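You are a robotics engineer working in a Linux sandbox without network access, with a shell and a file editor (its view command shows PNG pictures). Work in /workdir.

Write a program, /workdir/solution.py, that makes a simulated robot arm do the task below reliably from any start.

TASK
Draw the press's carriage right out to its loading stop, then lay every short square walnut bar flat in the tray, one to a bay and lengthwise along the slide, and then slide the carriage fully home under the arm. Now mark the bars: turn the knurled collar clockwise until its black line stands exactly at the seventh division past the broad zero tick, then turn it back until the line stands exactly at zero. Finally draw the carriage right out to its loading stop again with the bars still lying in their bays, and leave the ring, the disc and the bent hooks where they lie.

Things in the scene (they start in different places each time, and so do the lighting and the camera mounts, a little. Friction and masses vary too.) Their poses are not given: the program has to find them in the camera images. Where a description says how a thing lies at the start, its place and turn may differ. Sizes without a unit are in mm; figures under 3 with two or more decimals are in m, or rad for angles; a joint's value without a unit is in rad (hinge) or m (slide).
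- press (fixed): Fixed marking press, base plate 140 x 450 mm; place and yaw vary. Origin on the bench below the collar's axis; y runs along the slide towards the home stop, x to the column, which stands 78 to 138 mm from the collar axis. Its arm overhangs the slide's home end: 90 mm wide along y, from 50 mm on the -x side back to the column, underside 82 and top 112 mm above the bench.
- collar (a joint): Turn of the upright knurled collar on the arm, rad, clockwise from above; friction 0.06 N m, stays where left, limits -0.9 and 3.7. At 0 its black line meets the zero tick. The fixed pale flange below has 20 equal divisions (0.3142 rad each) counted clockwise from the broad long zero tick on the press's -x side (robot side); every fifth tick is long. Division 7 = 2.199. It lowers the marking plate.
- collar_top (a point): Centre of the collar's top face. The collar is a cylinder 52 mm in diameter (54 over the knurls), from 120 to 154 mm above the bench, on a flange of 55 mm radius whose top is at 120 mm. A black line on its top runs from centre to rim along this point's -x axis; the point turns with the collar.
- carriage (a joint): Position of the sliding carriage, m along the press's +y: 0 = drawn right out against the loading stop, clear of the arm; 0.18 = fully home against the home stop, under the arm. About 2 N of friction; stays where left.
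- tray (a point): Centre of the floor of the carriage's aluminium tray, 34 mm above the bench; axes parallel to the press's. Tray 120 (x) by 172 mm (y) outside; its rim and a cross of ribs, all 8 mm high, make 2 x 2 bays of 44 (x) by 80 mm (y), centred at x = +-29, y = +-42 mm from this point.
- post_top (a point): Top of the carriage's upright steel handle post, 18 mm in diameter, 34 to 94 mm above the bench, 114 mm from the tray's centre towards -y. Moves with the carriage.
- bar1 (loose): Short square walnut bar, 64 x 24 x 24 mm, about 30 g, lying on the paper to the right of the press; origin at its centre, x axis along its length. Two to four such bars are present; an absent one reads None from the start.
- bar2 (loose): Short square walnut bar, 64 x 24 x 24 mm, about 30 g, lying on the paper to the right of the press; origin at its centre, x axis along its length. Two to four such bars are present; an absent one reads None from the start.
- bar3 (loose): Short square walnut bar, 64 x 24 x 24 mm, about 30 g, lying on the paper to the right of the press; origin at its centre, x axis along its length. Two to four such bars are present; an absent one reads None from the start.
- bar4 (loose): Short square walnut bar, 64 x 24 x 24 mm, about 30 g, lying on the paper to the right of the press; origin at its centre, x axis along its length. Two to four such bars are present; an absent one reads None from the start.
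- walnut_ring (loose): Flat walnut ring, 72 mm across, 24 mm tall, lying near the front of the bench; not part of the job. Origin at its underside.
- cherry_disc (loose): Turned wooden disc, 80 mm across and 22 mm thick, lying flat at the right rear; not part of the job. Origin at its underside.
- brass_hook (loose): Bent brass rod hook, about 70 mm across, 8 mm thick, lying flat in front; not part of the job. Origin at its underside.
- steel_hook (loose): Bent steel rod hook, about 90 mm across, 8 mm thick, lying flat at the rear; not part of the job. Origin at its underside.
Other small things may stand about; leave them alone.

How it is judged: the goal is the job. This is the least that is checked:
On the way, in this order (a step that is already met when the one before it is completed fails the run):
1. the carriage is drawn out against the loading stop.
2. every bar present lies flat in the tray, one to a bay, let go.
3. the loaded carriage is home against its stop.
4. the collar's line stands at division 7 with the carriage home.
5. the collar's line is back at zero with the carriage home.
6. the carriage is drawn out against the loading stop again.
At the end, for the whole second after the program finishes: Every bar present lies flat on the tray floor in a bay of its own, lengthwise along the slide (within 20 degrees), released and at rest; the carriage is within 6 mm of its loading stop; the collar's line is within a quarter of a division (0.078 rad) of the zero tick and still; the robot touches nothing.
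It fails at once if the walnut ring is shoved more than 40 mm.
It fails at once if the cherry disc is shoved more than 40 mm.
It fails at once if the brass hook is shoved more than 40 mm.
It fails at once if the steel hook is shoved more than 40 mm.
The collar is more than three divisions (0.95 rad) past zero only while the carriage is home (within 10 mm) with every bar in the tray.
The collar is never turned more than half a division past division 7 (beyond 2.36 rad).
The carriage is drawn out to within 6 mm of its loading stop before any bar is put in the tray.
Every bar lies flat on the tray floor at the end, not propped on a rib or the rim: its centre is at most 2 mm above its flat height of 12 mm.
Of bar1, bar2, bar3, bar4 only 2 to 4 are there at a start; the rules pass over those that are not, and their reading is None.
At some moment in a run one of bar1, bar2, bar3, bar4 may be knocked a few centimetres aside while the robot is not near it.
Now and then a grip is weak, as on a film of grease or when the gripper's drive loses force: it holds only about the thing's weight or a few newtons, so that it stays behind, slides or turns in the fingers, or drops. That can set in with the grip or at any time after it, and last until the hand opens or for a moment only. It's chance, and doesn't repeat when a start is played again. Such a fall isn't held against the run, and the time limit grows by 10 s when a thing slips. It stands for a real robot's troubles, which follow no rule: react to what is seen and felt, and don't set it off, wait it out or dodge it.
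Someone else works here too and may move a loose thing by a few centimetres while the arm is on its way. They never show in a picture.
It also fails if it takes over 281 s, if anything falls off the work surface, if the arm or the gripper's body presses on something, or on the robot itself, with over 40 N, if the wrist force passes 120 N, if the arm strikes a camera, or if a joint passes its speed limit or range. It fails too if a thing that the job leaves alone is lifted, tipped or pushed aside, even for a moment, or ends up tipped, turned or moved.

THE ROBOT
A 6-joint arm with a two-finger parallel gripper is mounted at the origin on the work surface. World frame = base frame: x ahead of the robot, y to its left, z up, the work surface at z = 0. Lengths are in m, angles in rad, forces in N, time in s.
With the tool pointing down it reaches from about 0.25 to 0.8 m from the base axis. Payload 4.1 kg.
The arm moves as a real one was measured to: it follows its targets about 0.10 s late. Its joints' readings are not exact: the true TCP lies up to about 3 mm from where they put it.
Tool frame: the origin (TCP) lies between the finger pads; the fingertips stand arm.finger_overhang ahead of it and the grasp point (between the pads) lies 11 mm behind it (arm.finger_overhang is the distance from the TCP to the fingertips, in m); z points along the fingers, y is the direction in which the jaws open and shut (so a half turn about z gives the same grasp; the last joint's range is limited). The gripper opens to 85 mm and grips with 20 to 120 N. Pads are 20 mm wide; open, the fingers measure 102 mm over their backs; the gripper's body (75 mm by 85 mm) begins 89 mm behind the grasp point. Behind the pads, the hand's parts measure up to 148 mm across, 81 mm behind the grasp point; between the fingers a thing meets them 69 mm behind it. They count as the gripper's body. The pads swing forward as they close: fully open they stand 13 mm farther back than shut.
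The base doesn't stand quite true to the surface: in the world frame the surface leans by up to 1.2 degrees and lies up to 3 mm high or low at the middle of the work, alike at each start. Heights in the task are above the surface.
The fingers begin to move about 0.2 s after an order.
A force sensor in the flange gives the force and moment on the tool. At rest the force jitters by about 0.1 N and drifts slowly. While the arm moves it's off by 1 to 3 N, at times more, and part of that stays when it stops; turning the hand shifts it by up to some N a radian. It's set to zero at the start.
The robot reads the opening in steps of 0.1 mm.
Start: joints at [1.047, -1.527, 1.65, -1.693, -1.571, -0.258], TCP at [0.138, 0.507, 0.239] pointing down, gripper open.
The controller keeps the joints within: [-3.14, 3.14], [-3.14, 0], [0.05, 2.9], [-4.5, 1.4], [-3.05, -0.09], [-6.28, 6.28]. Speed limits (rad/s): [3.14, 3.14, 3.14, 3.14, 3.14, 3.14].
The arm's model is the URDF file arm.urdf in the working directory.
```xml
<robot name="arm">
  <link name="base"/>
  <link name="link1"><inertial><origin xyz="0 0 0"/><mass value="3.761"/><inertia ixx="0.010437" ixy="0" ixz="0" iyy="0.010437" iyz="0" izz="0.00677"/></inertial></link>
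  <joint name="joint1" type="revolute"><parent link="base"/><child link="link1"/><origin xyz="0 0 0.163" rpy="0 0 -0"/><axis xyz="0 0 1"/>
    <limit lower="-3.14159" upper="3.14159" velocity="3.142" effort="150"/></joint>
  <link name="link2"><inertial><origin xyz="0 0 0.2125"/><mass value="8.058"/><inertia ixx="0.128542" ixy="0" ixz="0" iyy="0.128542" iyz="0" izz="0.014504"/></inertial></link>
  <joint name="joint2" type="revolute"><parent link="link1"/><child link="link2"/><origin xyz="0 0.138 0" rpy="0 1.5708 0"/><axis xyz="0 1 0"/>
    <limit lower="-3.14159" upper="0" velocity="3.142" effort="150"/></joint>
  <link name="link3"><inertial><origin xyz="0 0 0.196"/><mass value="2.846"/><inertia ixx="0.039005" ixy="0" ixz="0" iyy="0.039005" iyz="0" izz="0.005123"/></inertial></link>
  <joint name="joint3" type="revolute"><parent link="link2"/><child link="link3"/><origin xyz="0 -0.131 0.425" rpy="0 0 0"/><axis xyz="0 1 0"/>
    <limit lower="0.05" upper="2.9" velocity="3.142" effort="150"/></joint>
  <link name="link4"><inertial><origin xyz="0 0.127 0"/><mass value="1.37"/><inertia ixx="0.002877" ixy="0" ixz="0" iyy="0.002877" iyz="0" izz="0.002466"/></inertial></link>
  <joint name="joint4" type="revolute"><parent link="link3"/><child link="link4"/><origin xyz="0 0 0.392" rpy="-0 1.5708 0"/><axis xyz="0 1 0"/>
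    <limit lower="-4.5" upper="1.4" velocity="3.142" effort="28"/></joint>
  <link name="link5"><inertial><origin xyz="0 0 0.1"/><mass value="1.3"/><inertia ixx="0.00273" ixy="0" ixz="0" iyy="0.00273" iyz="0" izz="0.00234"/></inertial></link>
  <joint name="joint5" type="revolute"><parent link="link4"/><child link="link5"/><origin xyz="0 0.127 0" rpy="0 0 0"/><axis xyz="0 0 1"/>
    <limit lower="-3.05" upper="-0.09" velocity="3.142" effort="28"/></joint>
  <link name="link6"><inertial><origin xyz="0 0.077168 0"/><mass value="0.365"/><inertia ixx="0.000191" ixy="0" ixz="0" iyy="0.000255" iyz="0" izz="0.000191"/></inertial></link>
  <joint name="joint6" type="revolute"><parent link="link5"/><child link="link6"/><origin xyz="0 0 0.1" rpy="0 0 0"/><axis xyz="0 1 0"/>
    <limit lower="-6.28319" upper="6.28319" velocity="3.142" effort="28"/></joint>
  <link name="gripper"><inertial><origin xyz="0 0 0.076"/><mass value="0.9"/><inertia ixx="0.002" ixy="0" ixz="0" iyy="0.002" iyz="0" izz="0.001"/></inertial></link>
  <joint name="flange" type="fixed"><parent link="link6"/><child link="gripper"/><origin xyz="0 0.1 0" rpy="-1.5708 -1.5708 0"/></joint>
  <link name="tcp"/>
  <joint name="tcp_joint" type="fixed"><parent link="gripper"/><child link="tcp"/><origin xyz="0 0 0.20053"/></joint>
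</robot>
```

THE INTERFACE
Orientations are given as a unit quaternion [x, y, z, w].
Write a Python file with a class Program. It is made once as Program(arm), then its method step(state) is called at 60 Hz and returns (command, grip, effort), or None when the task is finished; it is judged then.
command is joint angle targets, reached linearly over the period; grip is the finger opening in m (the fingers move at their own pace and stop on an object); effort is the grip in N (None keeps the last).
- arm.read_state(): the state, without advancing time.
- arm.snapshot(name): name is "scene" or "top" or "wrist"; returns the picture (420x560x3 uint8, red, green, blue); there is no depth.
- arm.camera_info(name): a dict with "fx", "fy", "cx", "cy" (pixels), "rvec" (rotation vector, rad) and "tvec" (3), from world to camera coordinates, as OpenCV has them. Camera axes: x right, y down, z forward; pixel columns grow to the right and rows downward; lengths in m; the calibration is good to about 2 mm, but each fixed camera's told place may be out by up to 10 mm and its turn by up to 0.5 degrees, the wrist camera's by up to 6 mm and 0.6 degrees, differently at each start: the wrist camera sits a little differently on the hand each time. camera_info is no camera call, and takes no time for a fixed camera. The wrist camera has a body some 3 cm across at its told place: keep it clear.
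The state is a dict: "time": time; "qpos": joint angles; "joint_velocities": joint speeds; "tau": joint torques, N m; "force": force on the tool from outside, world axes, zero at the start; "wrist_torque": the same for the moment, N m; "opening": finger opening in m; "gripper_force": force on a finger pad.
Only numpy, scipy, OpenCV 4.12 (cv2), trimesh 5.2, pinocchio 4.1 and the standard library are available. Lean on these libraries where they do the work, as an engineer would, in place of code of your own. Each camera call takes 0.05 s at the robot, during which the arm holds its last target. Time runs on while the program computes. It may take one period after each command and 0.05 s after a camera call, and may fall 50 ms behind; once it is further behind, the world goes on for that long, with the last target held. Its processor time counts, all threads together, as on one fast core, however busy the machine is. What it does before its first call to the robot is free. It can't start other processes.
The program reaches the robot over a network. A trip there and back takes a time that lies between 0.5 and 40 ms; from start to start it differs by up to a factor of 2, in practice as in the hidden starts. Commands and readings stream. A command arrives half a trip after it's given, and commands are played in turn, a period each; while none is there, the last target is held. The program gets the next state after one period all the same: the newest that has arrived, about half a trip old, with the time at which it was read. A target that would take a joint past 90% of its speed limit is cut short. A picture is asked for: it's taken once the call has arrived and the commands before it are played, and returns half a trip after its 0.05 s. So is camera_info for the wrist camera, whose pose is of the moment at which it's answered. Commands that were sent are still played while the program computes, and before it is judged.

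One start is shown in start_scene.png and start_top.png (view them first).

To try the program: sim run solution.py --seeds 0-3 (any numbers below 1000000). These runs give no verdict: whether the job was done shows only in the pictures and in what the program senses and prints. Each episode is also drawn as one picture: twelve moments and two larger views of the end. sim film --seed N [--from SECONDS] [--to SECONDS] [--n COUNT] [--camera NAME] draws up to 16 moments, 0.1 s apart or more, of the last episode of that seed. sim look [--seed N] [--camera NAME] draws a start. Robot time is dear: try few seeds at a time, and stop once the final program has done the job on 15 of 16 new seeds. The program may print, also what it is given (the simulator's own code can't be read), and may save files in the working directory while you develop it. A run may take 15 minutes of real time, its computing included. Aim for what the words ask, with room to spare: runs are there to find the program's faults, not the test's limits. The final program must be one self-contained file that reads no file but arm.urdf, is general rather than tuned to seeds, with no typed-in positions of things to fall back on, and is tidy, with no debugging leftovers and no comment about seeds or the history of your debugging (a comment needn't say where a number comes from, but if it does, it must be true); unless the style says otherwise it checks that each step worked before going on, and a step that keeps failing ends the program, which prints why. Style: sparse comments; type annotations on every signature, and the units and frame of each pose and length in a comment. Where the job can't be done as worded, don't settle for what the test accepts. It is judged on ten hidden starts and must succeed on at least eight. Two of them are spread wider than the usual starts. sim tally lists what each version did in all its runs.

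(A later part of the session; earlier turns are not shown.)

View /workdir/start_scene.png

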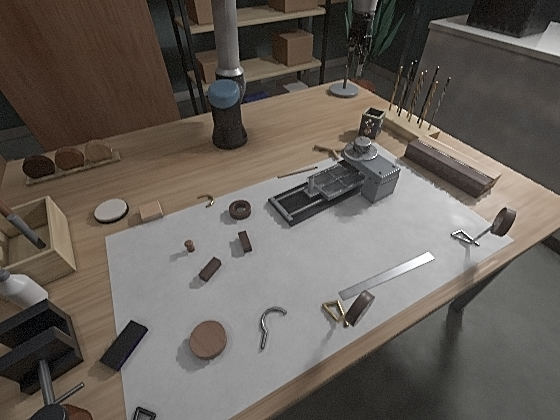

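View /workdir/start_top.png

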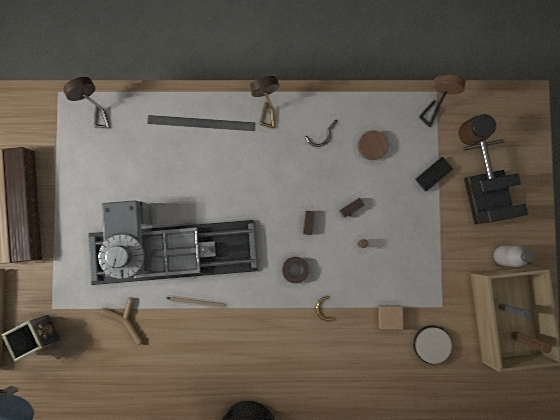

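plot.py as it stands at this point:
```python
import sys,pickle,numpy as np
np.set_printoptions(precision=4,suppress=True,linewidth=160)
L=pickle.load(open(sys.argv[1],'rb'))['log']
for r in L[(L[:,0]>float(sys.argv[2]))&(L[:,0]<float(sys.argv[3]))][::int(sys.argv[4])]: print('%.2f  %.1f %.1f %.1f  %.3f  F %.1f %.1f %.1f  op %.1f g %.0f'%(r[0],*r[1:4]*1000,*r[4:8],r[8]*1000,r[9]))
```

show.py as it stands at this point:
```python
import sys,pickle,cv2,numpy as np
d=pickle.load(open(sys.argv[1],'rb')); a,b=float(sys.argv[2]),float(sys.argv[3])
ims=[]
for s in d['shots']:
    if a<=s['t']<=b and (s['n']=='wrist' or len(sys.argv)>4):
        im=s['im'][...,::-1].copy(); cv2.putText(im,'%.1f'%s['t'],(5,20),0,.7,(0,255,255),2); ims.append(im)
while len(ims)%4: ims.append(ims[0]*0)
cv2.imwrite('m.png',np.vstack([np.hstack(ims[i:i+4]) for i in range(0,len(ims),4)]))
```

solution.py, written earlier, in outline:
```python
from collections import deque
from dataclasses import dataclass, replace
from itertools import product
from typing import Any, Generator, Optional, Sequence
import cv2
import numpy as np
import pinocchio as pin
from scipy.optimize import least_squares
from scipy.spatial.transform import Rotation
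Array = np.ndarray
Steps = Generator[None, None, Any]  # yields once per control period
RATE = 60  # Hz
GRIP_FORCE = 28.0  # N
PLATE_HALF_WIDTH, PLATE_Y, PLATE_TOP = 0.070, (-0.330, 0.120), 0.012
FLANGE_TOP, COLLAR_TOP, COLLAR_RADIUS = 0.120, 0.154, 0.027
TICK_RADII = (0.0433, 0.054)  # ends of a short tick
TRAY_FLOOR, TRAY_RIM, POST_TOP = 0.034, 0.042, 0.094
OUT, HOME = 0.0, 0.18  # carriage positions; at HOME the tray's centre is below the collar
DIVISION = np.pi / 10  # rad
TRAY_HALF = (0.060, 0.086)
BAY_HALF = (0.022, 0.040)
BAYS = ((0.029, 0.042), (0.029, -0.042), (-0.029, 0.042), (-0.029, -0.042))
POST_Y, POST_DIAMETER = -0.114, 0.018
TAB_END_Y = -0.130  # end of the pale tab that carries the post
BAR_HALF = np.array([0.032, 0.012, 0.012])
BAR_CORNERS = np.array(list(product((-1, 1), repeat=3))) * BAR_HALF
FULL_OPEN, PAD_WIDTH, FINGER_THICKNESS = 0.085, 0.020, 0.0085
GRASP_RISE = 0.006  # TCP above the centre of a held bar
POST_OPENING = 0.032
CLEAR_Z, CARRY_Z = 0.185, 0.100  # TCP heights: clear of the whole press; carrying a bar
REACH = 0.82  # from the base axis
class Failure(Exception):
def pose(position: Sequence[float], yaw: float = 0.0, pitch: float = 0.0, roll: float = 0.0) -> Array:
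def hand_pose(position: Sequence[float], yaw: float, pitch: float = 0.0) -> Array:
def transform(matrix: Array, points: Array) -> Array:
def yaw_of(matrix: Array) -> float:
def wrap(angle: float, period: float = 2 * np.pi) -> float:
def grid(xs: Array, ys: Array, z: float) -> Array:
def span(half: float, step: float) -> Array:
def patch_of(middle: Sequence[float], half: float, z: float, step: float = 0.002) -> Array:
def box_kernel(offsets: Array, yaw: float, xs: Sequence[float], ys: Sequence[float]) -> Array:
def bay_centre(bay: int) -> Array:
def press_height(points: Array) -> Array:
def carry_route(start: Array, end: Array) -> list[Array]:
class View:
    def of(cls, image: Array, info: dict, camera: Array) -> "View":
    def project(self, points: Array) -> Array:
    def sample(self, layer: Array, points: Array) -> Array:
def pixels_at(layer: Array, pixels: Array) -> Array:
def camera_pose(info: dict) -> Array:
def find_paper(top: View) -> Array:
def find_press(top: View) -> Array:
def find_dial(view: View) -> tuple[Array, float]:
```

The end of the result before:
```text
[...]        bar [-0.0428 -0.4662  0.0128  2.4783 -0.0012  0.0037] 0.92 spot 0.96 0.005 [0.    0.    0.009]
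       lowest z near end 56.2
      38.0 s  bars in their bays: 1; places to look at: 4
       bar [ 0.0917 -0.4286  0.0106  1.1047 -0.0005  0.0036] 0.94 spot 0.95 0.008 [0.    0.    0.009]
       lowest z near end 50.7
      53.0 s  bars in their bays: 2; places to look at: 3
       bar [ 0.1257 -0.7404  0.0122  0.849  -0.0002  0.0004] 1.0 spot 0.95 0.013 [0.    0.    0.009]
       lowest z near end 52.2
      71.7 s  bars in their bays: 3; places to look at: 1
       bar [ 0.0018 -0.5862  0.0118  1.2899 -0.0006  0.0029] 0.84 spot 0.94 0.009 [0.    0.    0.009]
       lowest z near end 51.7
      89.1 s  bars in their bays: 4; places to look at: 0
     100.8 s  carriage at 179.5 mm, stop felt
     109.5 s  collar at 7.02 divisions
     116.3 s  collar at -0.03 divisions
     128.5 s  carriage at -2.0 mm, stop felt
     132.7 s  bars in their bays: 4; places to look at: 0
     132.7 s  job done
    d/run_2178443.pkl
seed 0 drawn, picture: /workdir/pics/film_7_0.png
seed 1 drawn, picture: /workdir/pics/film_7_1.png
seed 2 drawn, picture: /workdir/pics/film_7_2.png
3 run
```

```bash
cd /workdir; cat > peaks.py <<'E'
import sys,pickle,numpy as np
for f in sys.argv[1:]:
    L=pickle.load(open(f,'rb'))['log']; F=np.linalg.norm(L[:,5:8],axis=1).copy(); o=[]
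    while F.max()>22:
        i=F.argmax(); o.append('t%.1f y%.0f z%.0f F%s op%.0f'%(L[i,0],L[i,2]*1e3,L[i,3]*1e3,L[i,5:8].round(),L[i,8]*1e3)); F[max(0,i-120):i+120]=0
    print(f,o)
E
python3 peaks.py d/run_2178*.pkl; python3 plot.py d/run_2178353.pkl 92 116 15; python3 show.py d/run_2178353.pkl 87 140
```

View /workdir/m.png

View /workdir/pics/film_7_1.png

```text
d/run_2178353.pkl ['t116.1 y-0 z159 F[ 29.  12. -85.] op47', 't108.5 y-0 z138 F[ -9. -17.  13.] op50']
d/run_2178443.pkl ['t116.8 y-0 z159 F[ 24.  11. -86.] op47']
d/run_2178485.pkl ['t123.1 y-0 z159 F[ 19.   6. -76.] op47', 't90.7 y-243 z50 F[-18.   7.  18.] op34']
92.02  0.0 -296.0 100.8  -0.000  F 5.9 -4.9 -0.1  op 32.0 g 0
92.27  0.0 -296.0 92.2  -0.000  F 5.4 -5.2 0.8  op 32.0 g 0
92.52  -0.1 -296.0 84.1  -0.000  F 5.1 -5.1 -0.3  op 32.0 g 0
92.77  -0.0 -296.0 83.0  0.000  F 5.3 -5.4 0.5  op 32.0 g 0
93.02  0.0 -296.0 83.0  -0.000  F 5.1 -5.6 0.3  op 21.1 g 0
93.27  0.0 -295.6 83.2  0.000  F 3.5 -2.0 4.5  op 15.6 g 31
93.52  0.1 -289.8 83.2  -0.000  F 2.8 -8.4 4.3  op 15.6 g 31
93.77  0.1 -270.3 83.2  -0.000  F 3.9 -8.0 3.3  op 15.6 g 31
94.02  0.1 -250.2 83.2  -0.000  F 4.0 -8.5 3.0  op 15.6 g 31
94.27  0.1 -230.2 83.1  -0.000  F 4.7 -7.8 2.7  op 15.6 g 31
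94.52  0.1 -210.3 83.1  -0.000  F 4.6 -7.5 1.9  op 15.6 g 31
94.77  0.1 -190.3 83.1  -0.000  F 5.7 -7.5 0.6  op 15.6 g 31
95.02  0.2 -170.3 83.1  -0.000  F 5.9 -8.3 0.9  op 15.6 g 31
95.27  0.2 -150.3 83.0  -0.000  F 5.7 -8.3 -0.4  op 15.6 g 31
95.52  0.2 -130.3 83.0  -0.000  F 6.4 -7.5 -0.5  op 15.6 g 31
95.77  0.2 -120.4 83.0  -0.000  F 7.7 -7.5 -1.3  op 15.6 g 31
96.02  0.2 -119.4 83.0  -0.000  F 7.3 -7.8 -1.1  op 15.6 g 31
96.27  0.2 -117.9 83.0  -0.000  F 7.2 -8.1 -1.7  op 15.6 g 31
96.52  0.2 -116.4 83.0  -0.000  F 6.8 -7.4 -1.9  op 15.6 g 31
96.77  0.2 -114.9 83.0  -0.000  F 7.3 -7.5 -1.4  op 15.6 g 31
97.02  0.2 -114.1 83.0  -0.001  F 5.5 -15.1 1.5  op 15.6 g 31
97.27  0.3 -114.5 83.0  -0.001  F 5.5 -9.0 0.4  op 15.6 g 31
97.52  0.2 -114.1 83.0  -0.001  F 5.1 -5.2 -0.2  op 32.0 g 0
97.77  0.2 -114.1 83.7  -0.001  F 5.3 -5.8 -0.7  op 32.0 g 0
98.02  0.1 -114.2 113.1  -0.001  F 5.1 -5.5 -1.9  op 32.0 g 0
98.27  0.6 -114.0 171.3  -0.001  F 5.2 -5.0 0.9  op 32.0 g 0
98.52  0.3 -114.1 184.9  -0.001  F 5.4 -4.7 -0.6  op 32.0 g 0
98.77  -10.3 -112.8 184.9  -0.001  F 7.1 -5.5 -0.2  op 32.0 g 0
99.02  -54.4 -107.0 185.1  0.000  F 4.1 -4.6 0.7  op 32.0 g 0
99.27  -62.5 -106.0 185.1  0.000  F 5.4 -5.4 0.4  op 32.0 g 0
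99.57  -62.6 -106.0 185.0  -0.000  F 5.7 -5.7 0.3  op 32.0 g 0
99.82  -59.1 -100.1 185.1  0.029  F 4.1 -6.8 0.0  op 42.9 g 0
100.07  -24.8 -42.9 185.5  0.299  F 6.2 -3.6 0.2  op 74.9 g 0
100.32  -1.2 -1.9 184.7  0.490  F 5.0 -2.6 -0.1  op 75.0 g 0
100.57  -0.0 -0.0 185.0  0.500  F 4.2 -2.6 -0.1  op 75.0 g 0
100.87  0.1 0.0 182.2  0.500  F 4.9 -2.5 -0.1  op 75.0 g 0
101.12  0.0 0.0 170.1  0.500  F 4.4 -2.5 -0.4  op 75.0 g 0
101.37  0.0 0.0 157.8  0.500  F 4.7 -2.5 0.9  op 75.0 g 0
101.62  0.0 0.0 145.4  0.500  F 4.9 -2.5 -0.2  op 75.0 g 0
101.87  -0.1 -0.0 138.1  0.500  F 4.6 -2.7 -0.1  op 75.0 g 0
102.12  0.0 -0.0 138.0  0.500  F 4.7 -2.5 -0.2  op 54.1 g 0
102.37  -0.1 0.2 138.4  0.500  F 1.3 -2.4 5.3  op 50.1 g 31
102.62  -0.1 0.2 138.4  0.500  F 1.5 -2.5 5.4  op 50.1 g 31
102.92  -0.1 0.2 138.4  0.500  F 1.5 -2.6 5.1  op 50.1 g 31
103.17  -0.1 0.2 138.4  0.481  F 1.7 -3.1 5.2  op 50.1 g 31
103.42  -0.1 0.2 138.4  0.325  F 1.8 -3.9 5.2  op 50.1 g 31
103.67  -0.0 0.1 138.4  0.103  F 2.0 -5.3 5.1  op 50.1 g 31
103.92  -0.0 0.1 138.4  -0.122  F 3.1 -7.9 6.0  op 50.1 g 31
104.17  -0.0 0.0 138.4  -0.347  F 1.5 -9.1 5.7  op 50.1 g 31
104.42  -0.1 -0.1 138.4  -0.571  F 0.9 -11.1 6.1  op 50.1 g 31
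104.67  -0.1 -0.1 138.4  -0.796  F -1.3 -13.9 6.6  op 50.1 g 31
104.92  -0.1 -0.2 138.4  -1.015  F -2.2 -15.6 6.4  op 50.1 g 31
105.17  -0.2 -0.2 138.4  -1.126  F -3.2 -15.0 7.3  op 50.1 g 31
105.42  -0.2 -0.2 138.4  -1.133  F -3.1 -15.2 7.6  op 50.1 g 31
105.67  -0.1 -0.2 138.4  -1.133  F -3.2 -15.4 7.3  op 50.1 g 31
105.97  -0.1 -0.2 138.4  -1.142  F -3.1 -14.9 7.4  op 50.1 g 31
106.22  -0.2 -0.2 138.4  -1.270  F -5.1 -16.0 7.7  op 50.1 g 31
106.47  -0.2 -0.2 138.4  -1.279  F -4.6 -16.1 7.7  op 50.1 g 31
106.72  -0.2 -0.2 138.4  -1.279  F -4.7 -16.3 7.5  op 50.1 g 31
107.02  -0.2 -0.1 138.0  -1.279  F 1.7 -11.3 0.7  op 56.1 g 0
107.27  -0.0 0.0 138.0  -1.279  F 2.0 -11.9 0.2  op 75.0 g 0
107.52  -0.0 0.0 138.0  -1.279  F 1.8 -11.6 0.1  op 75.0 g 0
107.77  0.0 -0.0 138.0  -1.279  F 1.7 -11.9 -0.0  op 75.0 g 0
108.08  0.0 -0.0 138.0  -1.279  F 1.6 -11.5 0.2  op 75.0 g 0
108.38  0.0 0.0 138.0  -1.279  F 2.0 -11.4 0.0  op 69.1 g 0
108.62  -0.3 -0.1 138.4  -1.279  F -4.7 -14.8 7.7  op 50.2 g 30
108.88  -0.3 -0.1 138.4  -1.279  F -4.5 -14.8 7.6  op 50.2 g 30
109.12  -0.3 -0.1 138.4  -1.279  F -5.0 -14.7 7.8  op 50.2 g 30
109.42  -0.3 -0.1 138.4  -1.276  F -4.2 -14.4 7.4  op 50.2 g 30
109.67  -0.3 -0.1 138.4  -1.184  F -3.6 -14.0 7.9  op 50.2 g 30
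109.92  -0.3 -0.1 138.4  -0.971  F -1.8 -12.6 7.7  op 50.2 g 30
110.17  -0.3 -0.0 138.4  -0.747  F -0.9 -11.7 6.8  op 50.2 g 30
110.42  -0.3 -0.0 138.4  -0.523  F -0.4 -9.8 6.9  op 50.2 g 30
110.67  -0.2 -0.0 138.4  -0.298  F 0.7 -8.5 7.0  op 50.2 g 30
110.92  -0.2 0.0 138.4  -0.074  F -0.2 -6.9 6.5  op 50.2 g 30
111.17  -0.2 0.0 138.4  0.151  F -0.1 -5.5 5.5  op 50.2 g 30
111.42  -0.2 0.1 138.4  0.375  F -0.4 -3.6 6.5  op 50.2 g 30
111.67  -0.2 0.1 138.4  0.599  F -0.9 -2.7 5.6  op 50.2 g 30
111.92  -0.2 0.1 138.4  0.752  F -1.9 -1.8 5.3  op 50.2 g 30
112.17  -0.2 0.1 138.4  0.771  F -1.8 -1.4 5.7  op 50.2 g 30
112.42  -0.2 0.1 138.4  0.772  F -1.9 -1.5 5.4  op 50.2 g 30
112.72  -0.2 0.1 138.4  0.772  F -1.7 -1.3 5.3  op 50.2 g 30
112.97  -0.2 0.1 138.4  0.892  F -2.6 -1.3 5.5  op 50.2 g 30
113.22  -0.2 0.1 138.4  0.920  F -2.4 -1.3 5.6  op 50.2 g 30
113.47  -0.2 0.1 138.4  0.920  F -2.5 -1.3 5.9  op 50.2 g 30
113.78  -0.2 0.1 138.4  0.927  F -2.8 -0.8 6.0  op 50.2 g 30
114.03  -0.2 0.1 138.4  0.947  F -2.4 -1.4 5.3  op 50.2 g 30
114.28  -0.2 0.1 138.4  0.947  F -2.4 -1.3 5.8  op 50.2 g 30
114.58  -0.2 0.2 138.4  0.947  F -2.3 -1.3 5.6  op 50.2 g 30
114.83  -0.0 0.0 138.0  0.947  F 2.6 -1.1 0.1  op 71.1 g 0
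115.08  -0.0 0.0 138.0  0.947  F 2.4 -0.7 0.1  op 75.0 g 0
115.33  -0.0 -0.0 138.0  0.947  F 2.9 -0.8 -0.0  op 75.0 g 0
115.58  0.0 -0.0 138.0  0.947  F 2.5 -1.0 0.2  op 75.0 g 0
115.88  -0.1 -0.0 138.3  0.947  F 2.5 -0.8 -0.5  op 75.0 g 0
```

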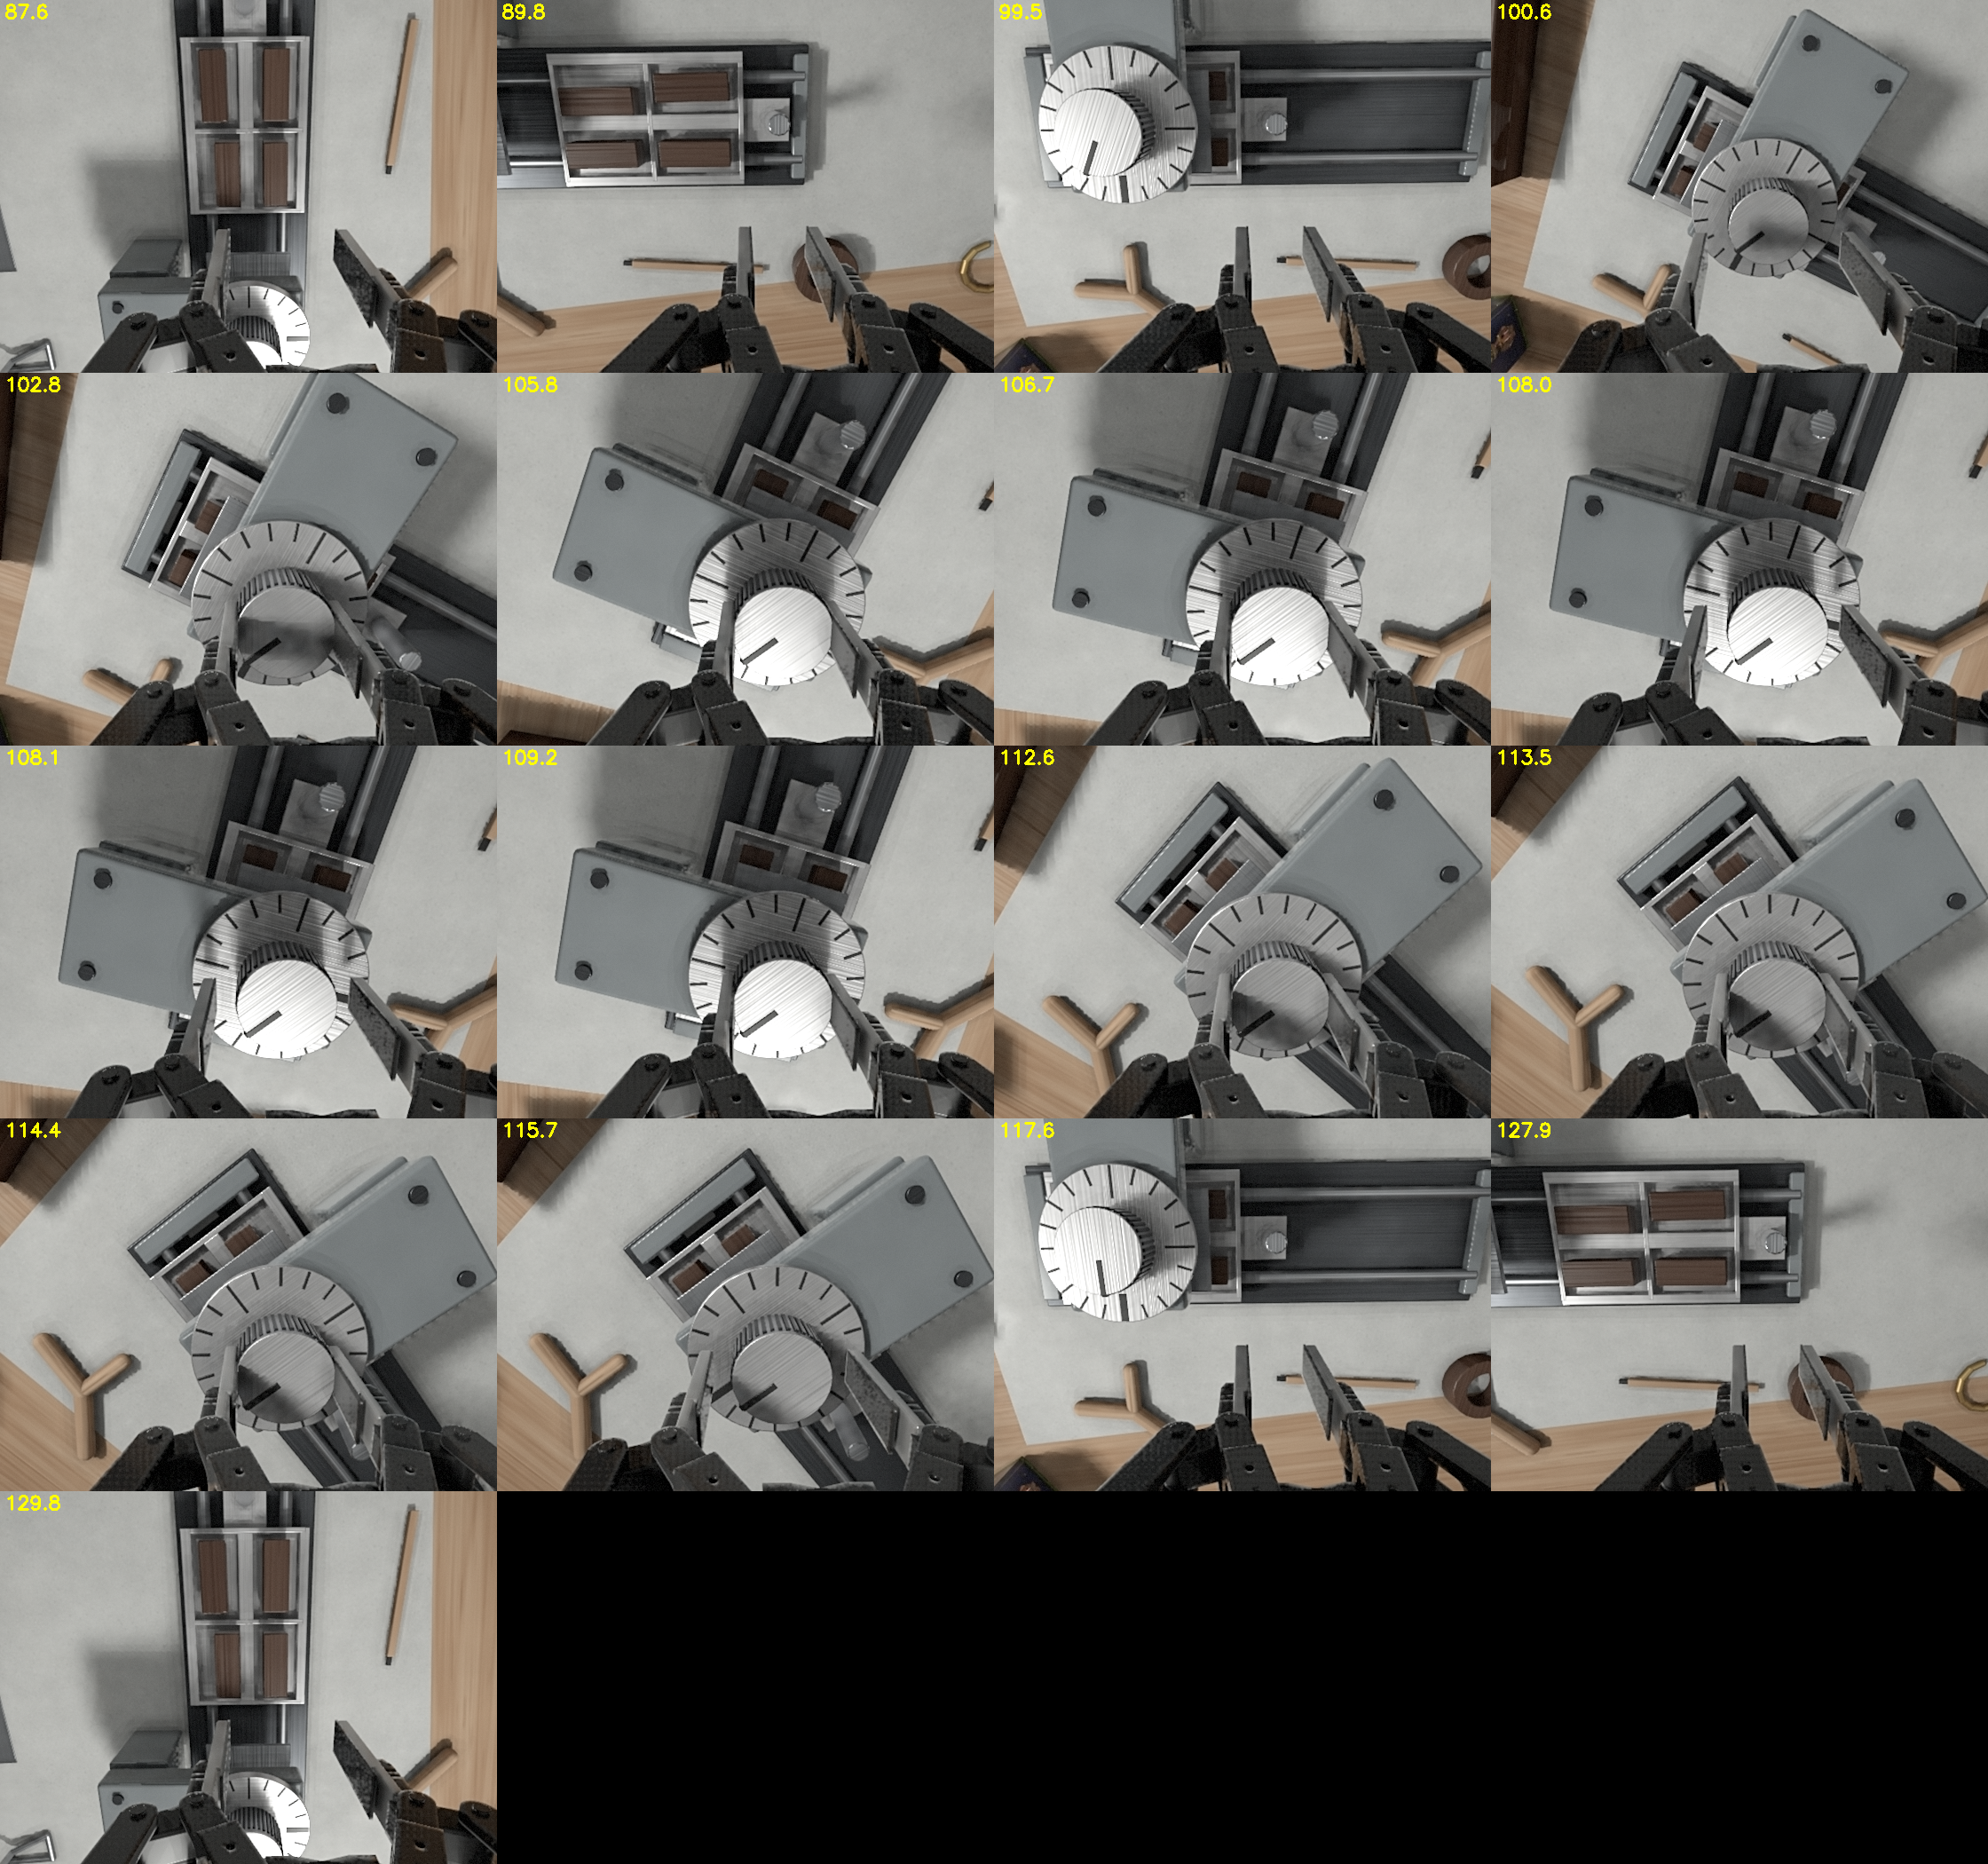

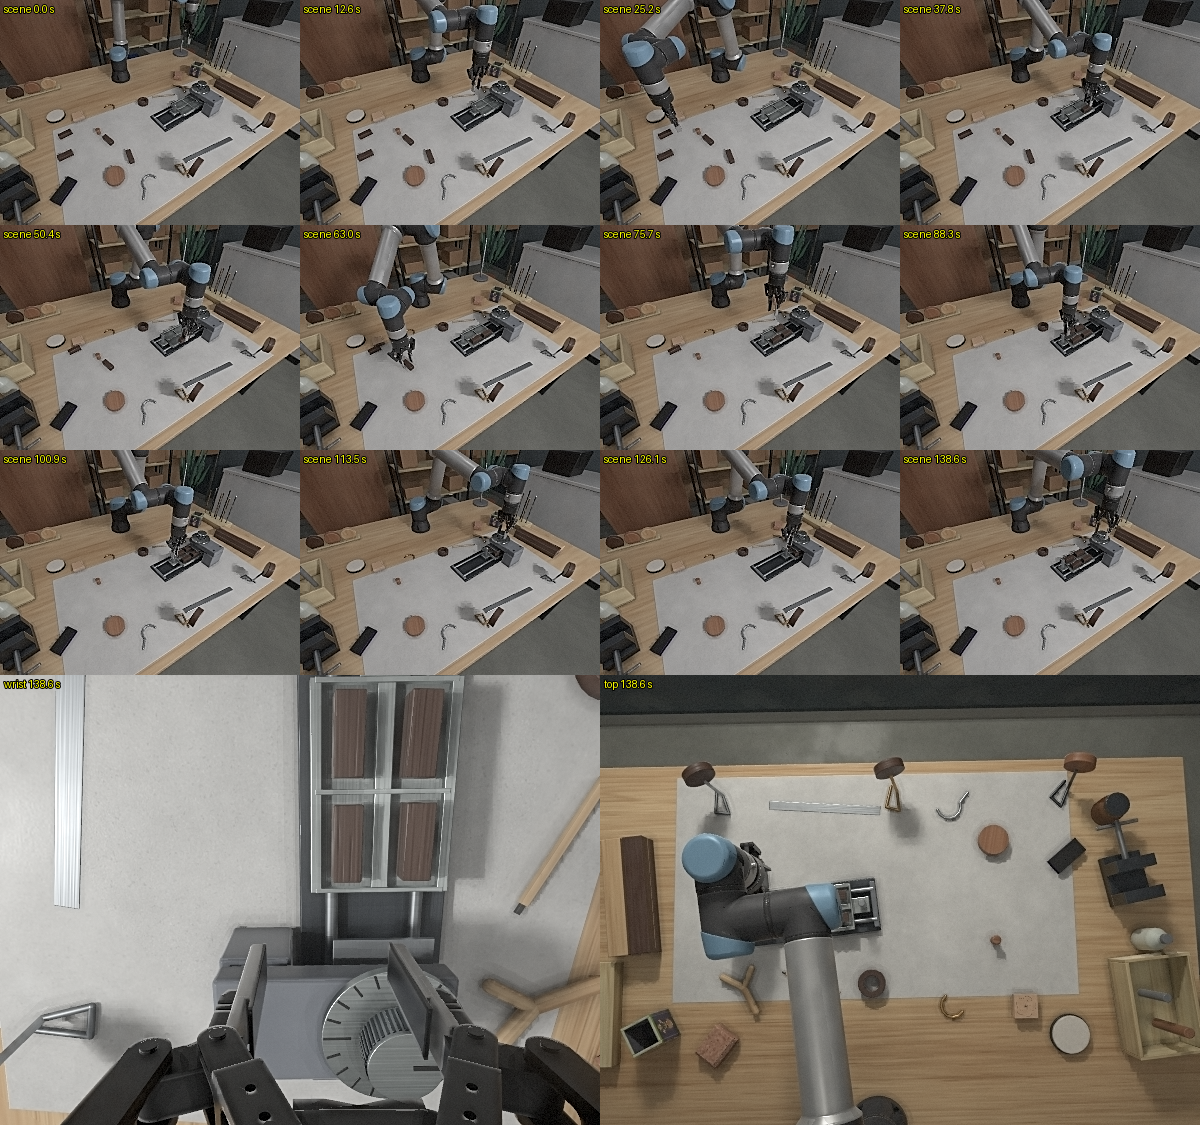

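```bash
cd /workdir; python3 plot.py d/run_2178443.pkl 27.5 36.5 14; cat > t4.py <<'E'
import solution as S,pickle,sys
from solution import *
np.set_printoptions(precision=4,suppress=True,linewidth=150)
def V(s): return View.of(s['im'],s['info'],s['tcp']@s['mount'])
C0=S.BAR_CORNERS.copy()
for f in sys.argv[1:]:
    d=pickle.load(open(f,'rb')); W=[s for s in d['shots'] if s['n']=='wrist']
    print(f)
    for a,b in zip(W,W[1:]):
        if abs(a['tcp'][2,3]-.124)<.002 and b['tcp'][2,3]<.1:
            va,vb=V(a),V(b); g=min(spot_bars(va,patch_of(b['tcp'][:3,3],.03,.012)),key=lambda x:-x.score); o=[]
            for sh in (0,.0004,.0008):
                S.BAR_CORNERS=C0-np.sign(C0)*sh; x=fit_bar([va,vb],g.state,LEVEL); y=fit_bar([va],g.state,LEVEL); o.append('%.1f %.2f (%.1f %.2f)'%(x.state[2]*1e3,x.score,y.state[2]*1e3,y.score))
            print('  ',a['t'],o)
    print([(round(s['t']),round(read_collar(V(s)) or 9,3),round((read_collar(V(s)) or 9)+yaw_of(s['tcp']),3)) for s in W if s['t']>10 and np.linalg.norm(s['tcp'][:2,3])<.14 and abs(s['tcp'][2,3]-.205)>.003])
E
python3 t4.py d/run_2178*.pkl;  python3 show.py d/run_2178485.pkl 74 97 top
```

View /workdir/m.png

```text
27.52  -42.9 -466.2 44.3  -0.663  F -2.2 -0.6 -0.2  op 42.0 g 0
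27.75  -42.7 -466.2 40.7  -0.663  F -2.4 -0.1 0.4  op 42.0 g 0
27.98  -42.8 -466.2 33.7  -0.663  F -2.0 -0.3 0.0  op 42.0 g 0
28.22  -42.8 -466.2 26.7  -0.663  F -2.4 -1.2 0.4  op 42.0 g 0
28.45  -42.8 -466.2 20.0  -0.663  F -2.2 -0.4 -0.2  op 42.0 g 0
28.68  -42.8 -466.2 18.8  -0.663  F -1.9 -1.0 0.0  op 42.0 g 0
28.92  -42.8 -466.2 18.8  -0.663  F -2.1 -1.1 0.2  op 38.4 g 0
29.15  -42.6 -466.3 19.0  -0.663  F -2.2 -0.5 4.1  op 22.0 g 30
29.38  -43.0 -466.1 21.7  -0.663  F -2.3 -1.0 -1.0  op 22.0 g 30
29.62  -42.7 -466.3 36.0  -0.663  F -2.0 -0.7 -0.3  op 22.0 g 30
29.85  -42.8 -466.2 38.8  -0.663  F -2.5 -0.5 -0.6  op 22.0 g 30
30.08  -42.9 -466.1 39.6  -0.663  F -2.7 -0.9 -1.6  op 22.0 g 30
30.32  -42.9 -466.2 66.4  -0.663  F -1.7 -0.8 -1.3  op 22.0 g 30
30.55  -42.5 -466.4 97.8  -0.663  F -2.3 -0.4 0.0  op 22.0 g 30
30.78  -43.0 -465.3 100.0  -0.666  F -2.5 -1.4 -0.7  op 22.0 g 30
31.02  -49.5 -435.5 99.9  -0.750  F -1.7 -2.8 -0.4  op 22.0 g 30
31.25  -65.1 -363.0 100.0  -0.949  F -2.1 -1.5 -0.5  op 22.0 g 30
31.48  -82.2 -285.2 100.1  -1.164  F -2.8 -0.2 -1.1  op 22.0 g 30
31.72  -99.3 -207.5 100.0  -1.378  F -2.5 0.5 0.1  op 22.0 g 30
31.95  -112.5 -148.9 100.0  -1.539  F -3.6 1.6 -1.2  op 22.0 g 30
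32.18  -115.0 -138.1 100.0  -1.570  F -2.7 0.7 -0.7  op 22.0 g 30
32.42  -106.0 -137.9 100.1  -1.571  F -4.7 0.6 0.0  op 22.0 g 30
32.65  -48.1 -137.8 100.4  -1.571  F -3.7 0.2 -1.3  op 22.0 g 30
32.88  15.2 -138.1 100.0  -1.571  F -2.1 0.6 -1.2  op 22.0 g 30
33.12  28.8 -138.1 99.9  -1.571  F -3.1 0.6 -0.4  op 22.0 g 30
33.35  28.9 -138.0 88.8  -1.571  F -2.4 0.7 -1.0  op 22.0 g 30
33.58  29.0 -138.0 86.9  -1.571  F -3.0 0.9 -0.4  op 22.0 g 30
33.82  29.1 -138.0 85.7  -1.571  F -2.9 0.8 -0.4  op 22.0 g 30
34.05  29.0 -138.0 79.0  -1.571  F -2.3 0.8 -0.1  op 22.0 g 30
34.28  29.0 -138.0 72.0  -1.571  F -2.3 0.8 0.5  op 23.8 g 3
34.52  29.0 -138.0 65.0  -1.571  F -2.3 0.7 -0.3  op 21.4 g 35
34.75  29.0 -138.0 58.0  -1.571  F -2.7 0.6 -0.3  op 21.4 g 35
34.98  29.1 -138.0 56.3  -1.571  F -3.3 0.4 1.6  op 21.4 g 35
35.22  29.0 -138.0 56.8  -1.571  F -2.6 0.1 -0.1  op 21.4 g 35
35.45  29.0 -138.0 56.9  -1.571  F -2.8 0.2 -0.3  op 21.4 g 35
35.68  29.0 -138.0 56.9  -1.571  F -2.5 0.6 0.4  op 38.0 g 0
35.92  28.9 -138.0 57.5  -1.571  F -2.5 0.6 -1.1  op 38.0 g 0
36.15  29.0 -138.0 80.9  -1.571  F -3.0 1.3 -0.6  op 38.0 g 0
36.38  29.2 -138.0 99.7  -1.571  F -3.3 0.7 -0.3  op 38.0 g 0
d/run_2178353.pkl
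   26.1833 ['10.8 0.97 (9.5 0.97)', '12.5 0.95 (14.3 0.97)', '14.1 0.77 (18.4 0.97)']
   42.275 ['13.0 1.00 (12.6 1.00)', '15.9 1.00 (17.9 1.00)', '16.8 0.87 (21.6 0.97)']
   58.6417 ['11.2 0.86 (9.1 1.00)', '13.6 0.94 (14.8 1.00)', '15.3 0.92 (26.7 0.89)']
   74.725 ['11.6 0.97 (10.5 1.00)', '15.4 0.95 (15.8 1.00)', '15.5 0.82 (22.2 1.00)']
[(99, 0.412, 0.412), (101, 0.406, 0.906), (103, 0.416, 0.916), (106, 2.053, 0.92), (107, 2.2, 0.921), (108, 2.196, 0.917), (108, 2.196, 0.917), (109, 2.2, 0.922), (113, 0.149, 0.92), (114, 0.027, 0.947), (114, -0.001, 0.946), (116, -0.006, 0.941), (118, -0.024, -0.024)]
d/run_2178443.pkl
   25.5083 ['12.6 0.92 (11.0 1.00)', '14.9 0.97 (16.0 1.00)', '16.9 0.97 (21.4 1.00)']
   40.2417 ['10.6 0.94 (9.8 0.98)', '12.3 0.93 (15.6 0.97)', '14.0 0.61 (20.2 0.97)']
   55.9333 ['12.3 1.00 (10.9 1.00)', '14.1 1.00 (16.1 1.00)', '20.0 0.75 (21.0 1.00)']
   73.4583 ['11.7 0.84 (10.2 0.82)', '13.6 0.81 (15.2 0.82)', '15.2 0.67 (18.7 0.80)']
[(10, 0.22, -1.28), (101, 0.227, 0.227), (102, 0.217, 0.717), (104, 0.228, 0.728), (107, 2.049, 0.728), (108, 2.199, 0.728), (109, 2.207, 0.736), (110, 2.206, 0.735), (111, 2.202, 0.731), (114, 0.162, 0.742), (115, -0.003, 0.74), (116, -0.01, 0.732), (118, -0.009, -0.009)]
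d/run_2178485.pkl
   25.45 ['10.1 0.84 (8.6 0.95)', '12.3 0.85 (13.1 0.97)', '13.7 0.80 (17.3 0.94)']
   43.3917 ['9.2 0.85 (7.0 0.89)', '11.2 0.83 (11.3 0.87)', '13.2 0.84 (14.4 0.90)']
   60.3833 ['9.5 0.86 (7.9 1.00)', '11.9 0.86 (13.3 1.00)', '17.5 0.72 (18.2 1.00)']
   77.8917 ['10.4 0.60 (9.7 0.89)', '12.3 0.71 (14.6 0.92)', '13.8 0.79 (18.4 0.92)']
[(10, -0.095, -1.595), (106, -0.076, -0.076), (107, -0.081, 0.419), (109, -0.074, 0.426), (113, 2.026, 0.402), (114, 2.208, 0.412), (114, 2.2, 0.412), (116, 2.207, 0.42), (116, 2.207, 0.42), (117, 2.197, 0.41), (120, 0.167, 0.427), (121, -0.004, 0.423), (123, -0.002, 0.424), (124, 0.001, 0.001)]
```

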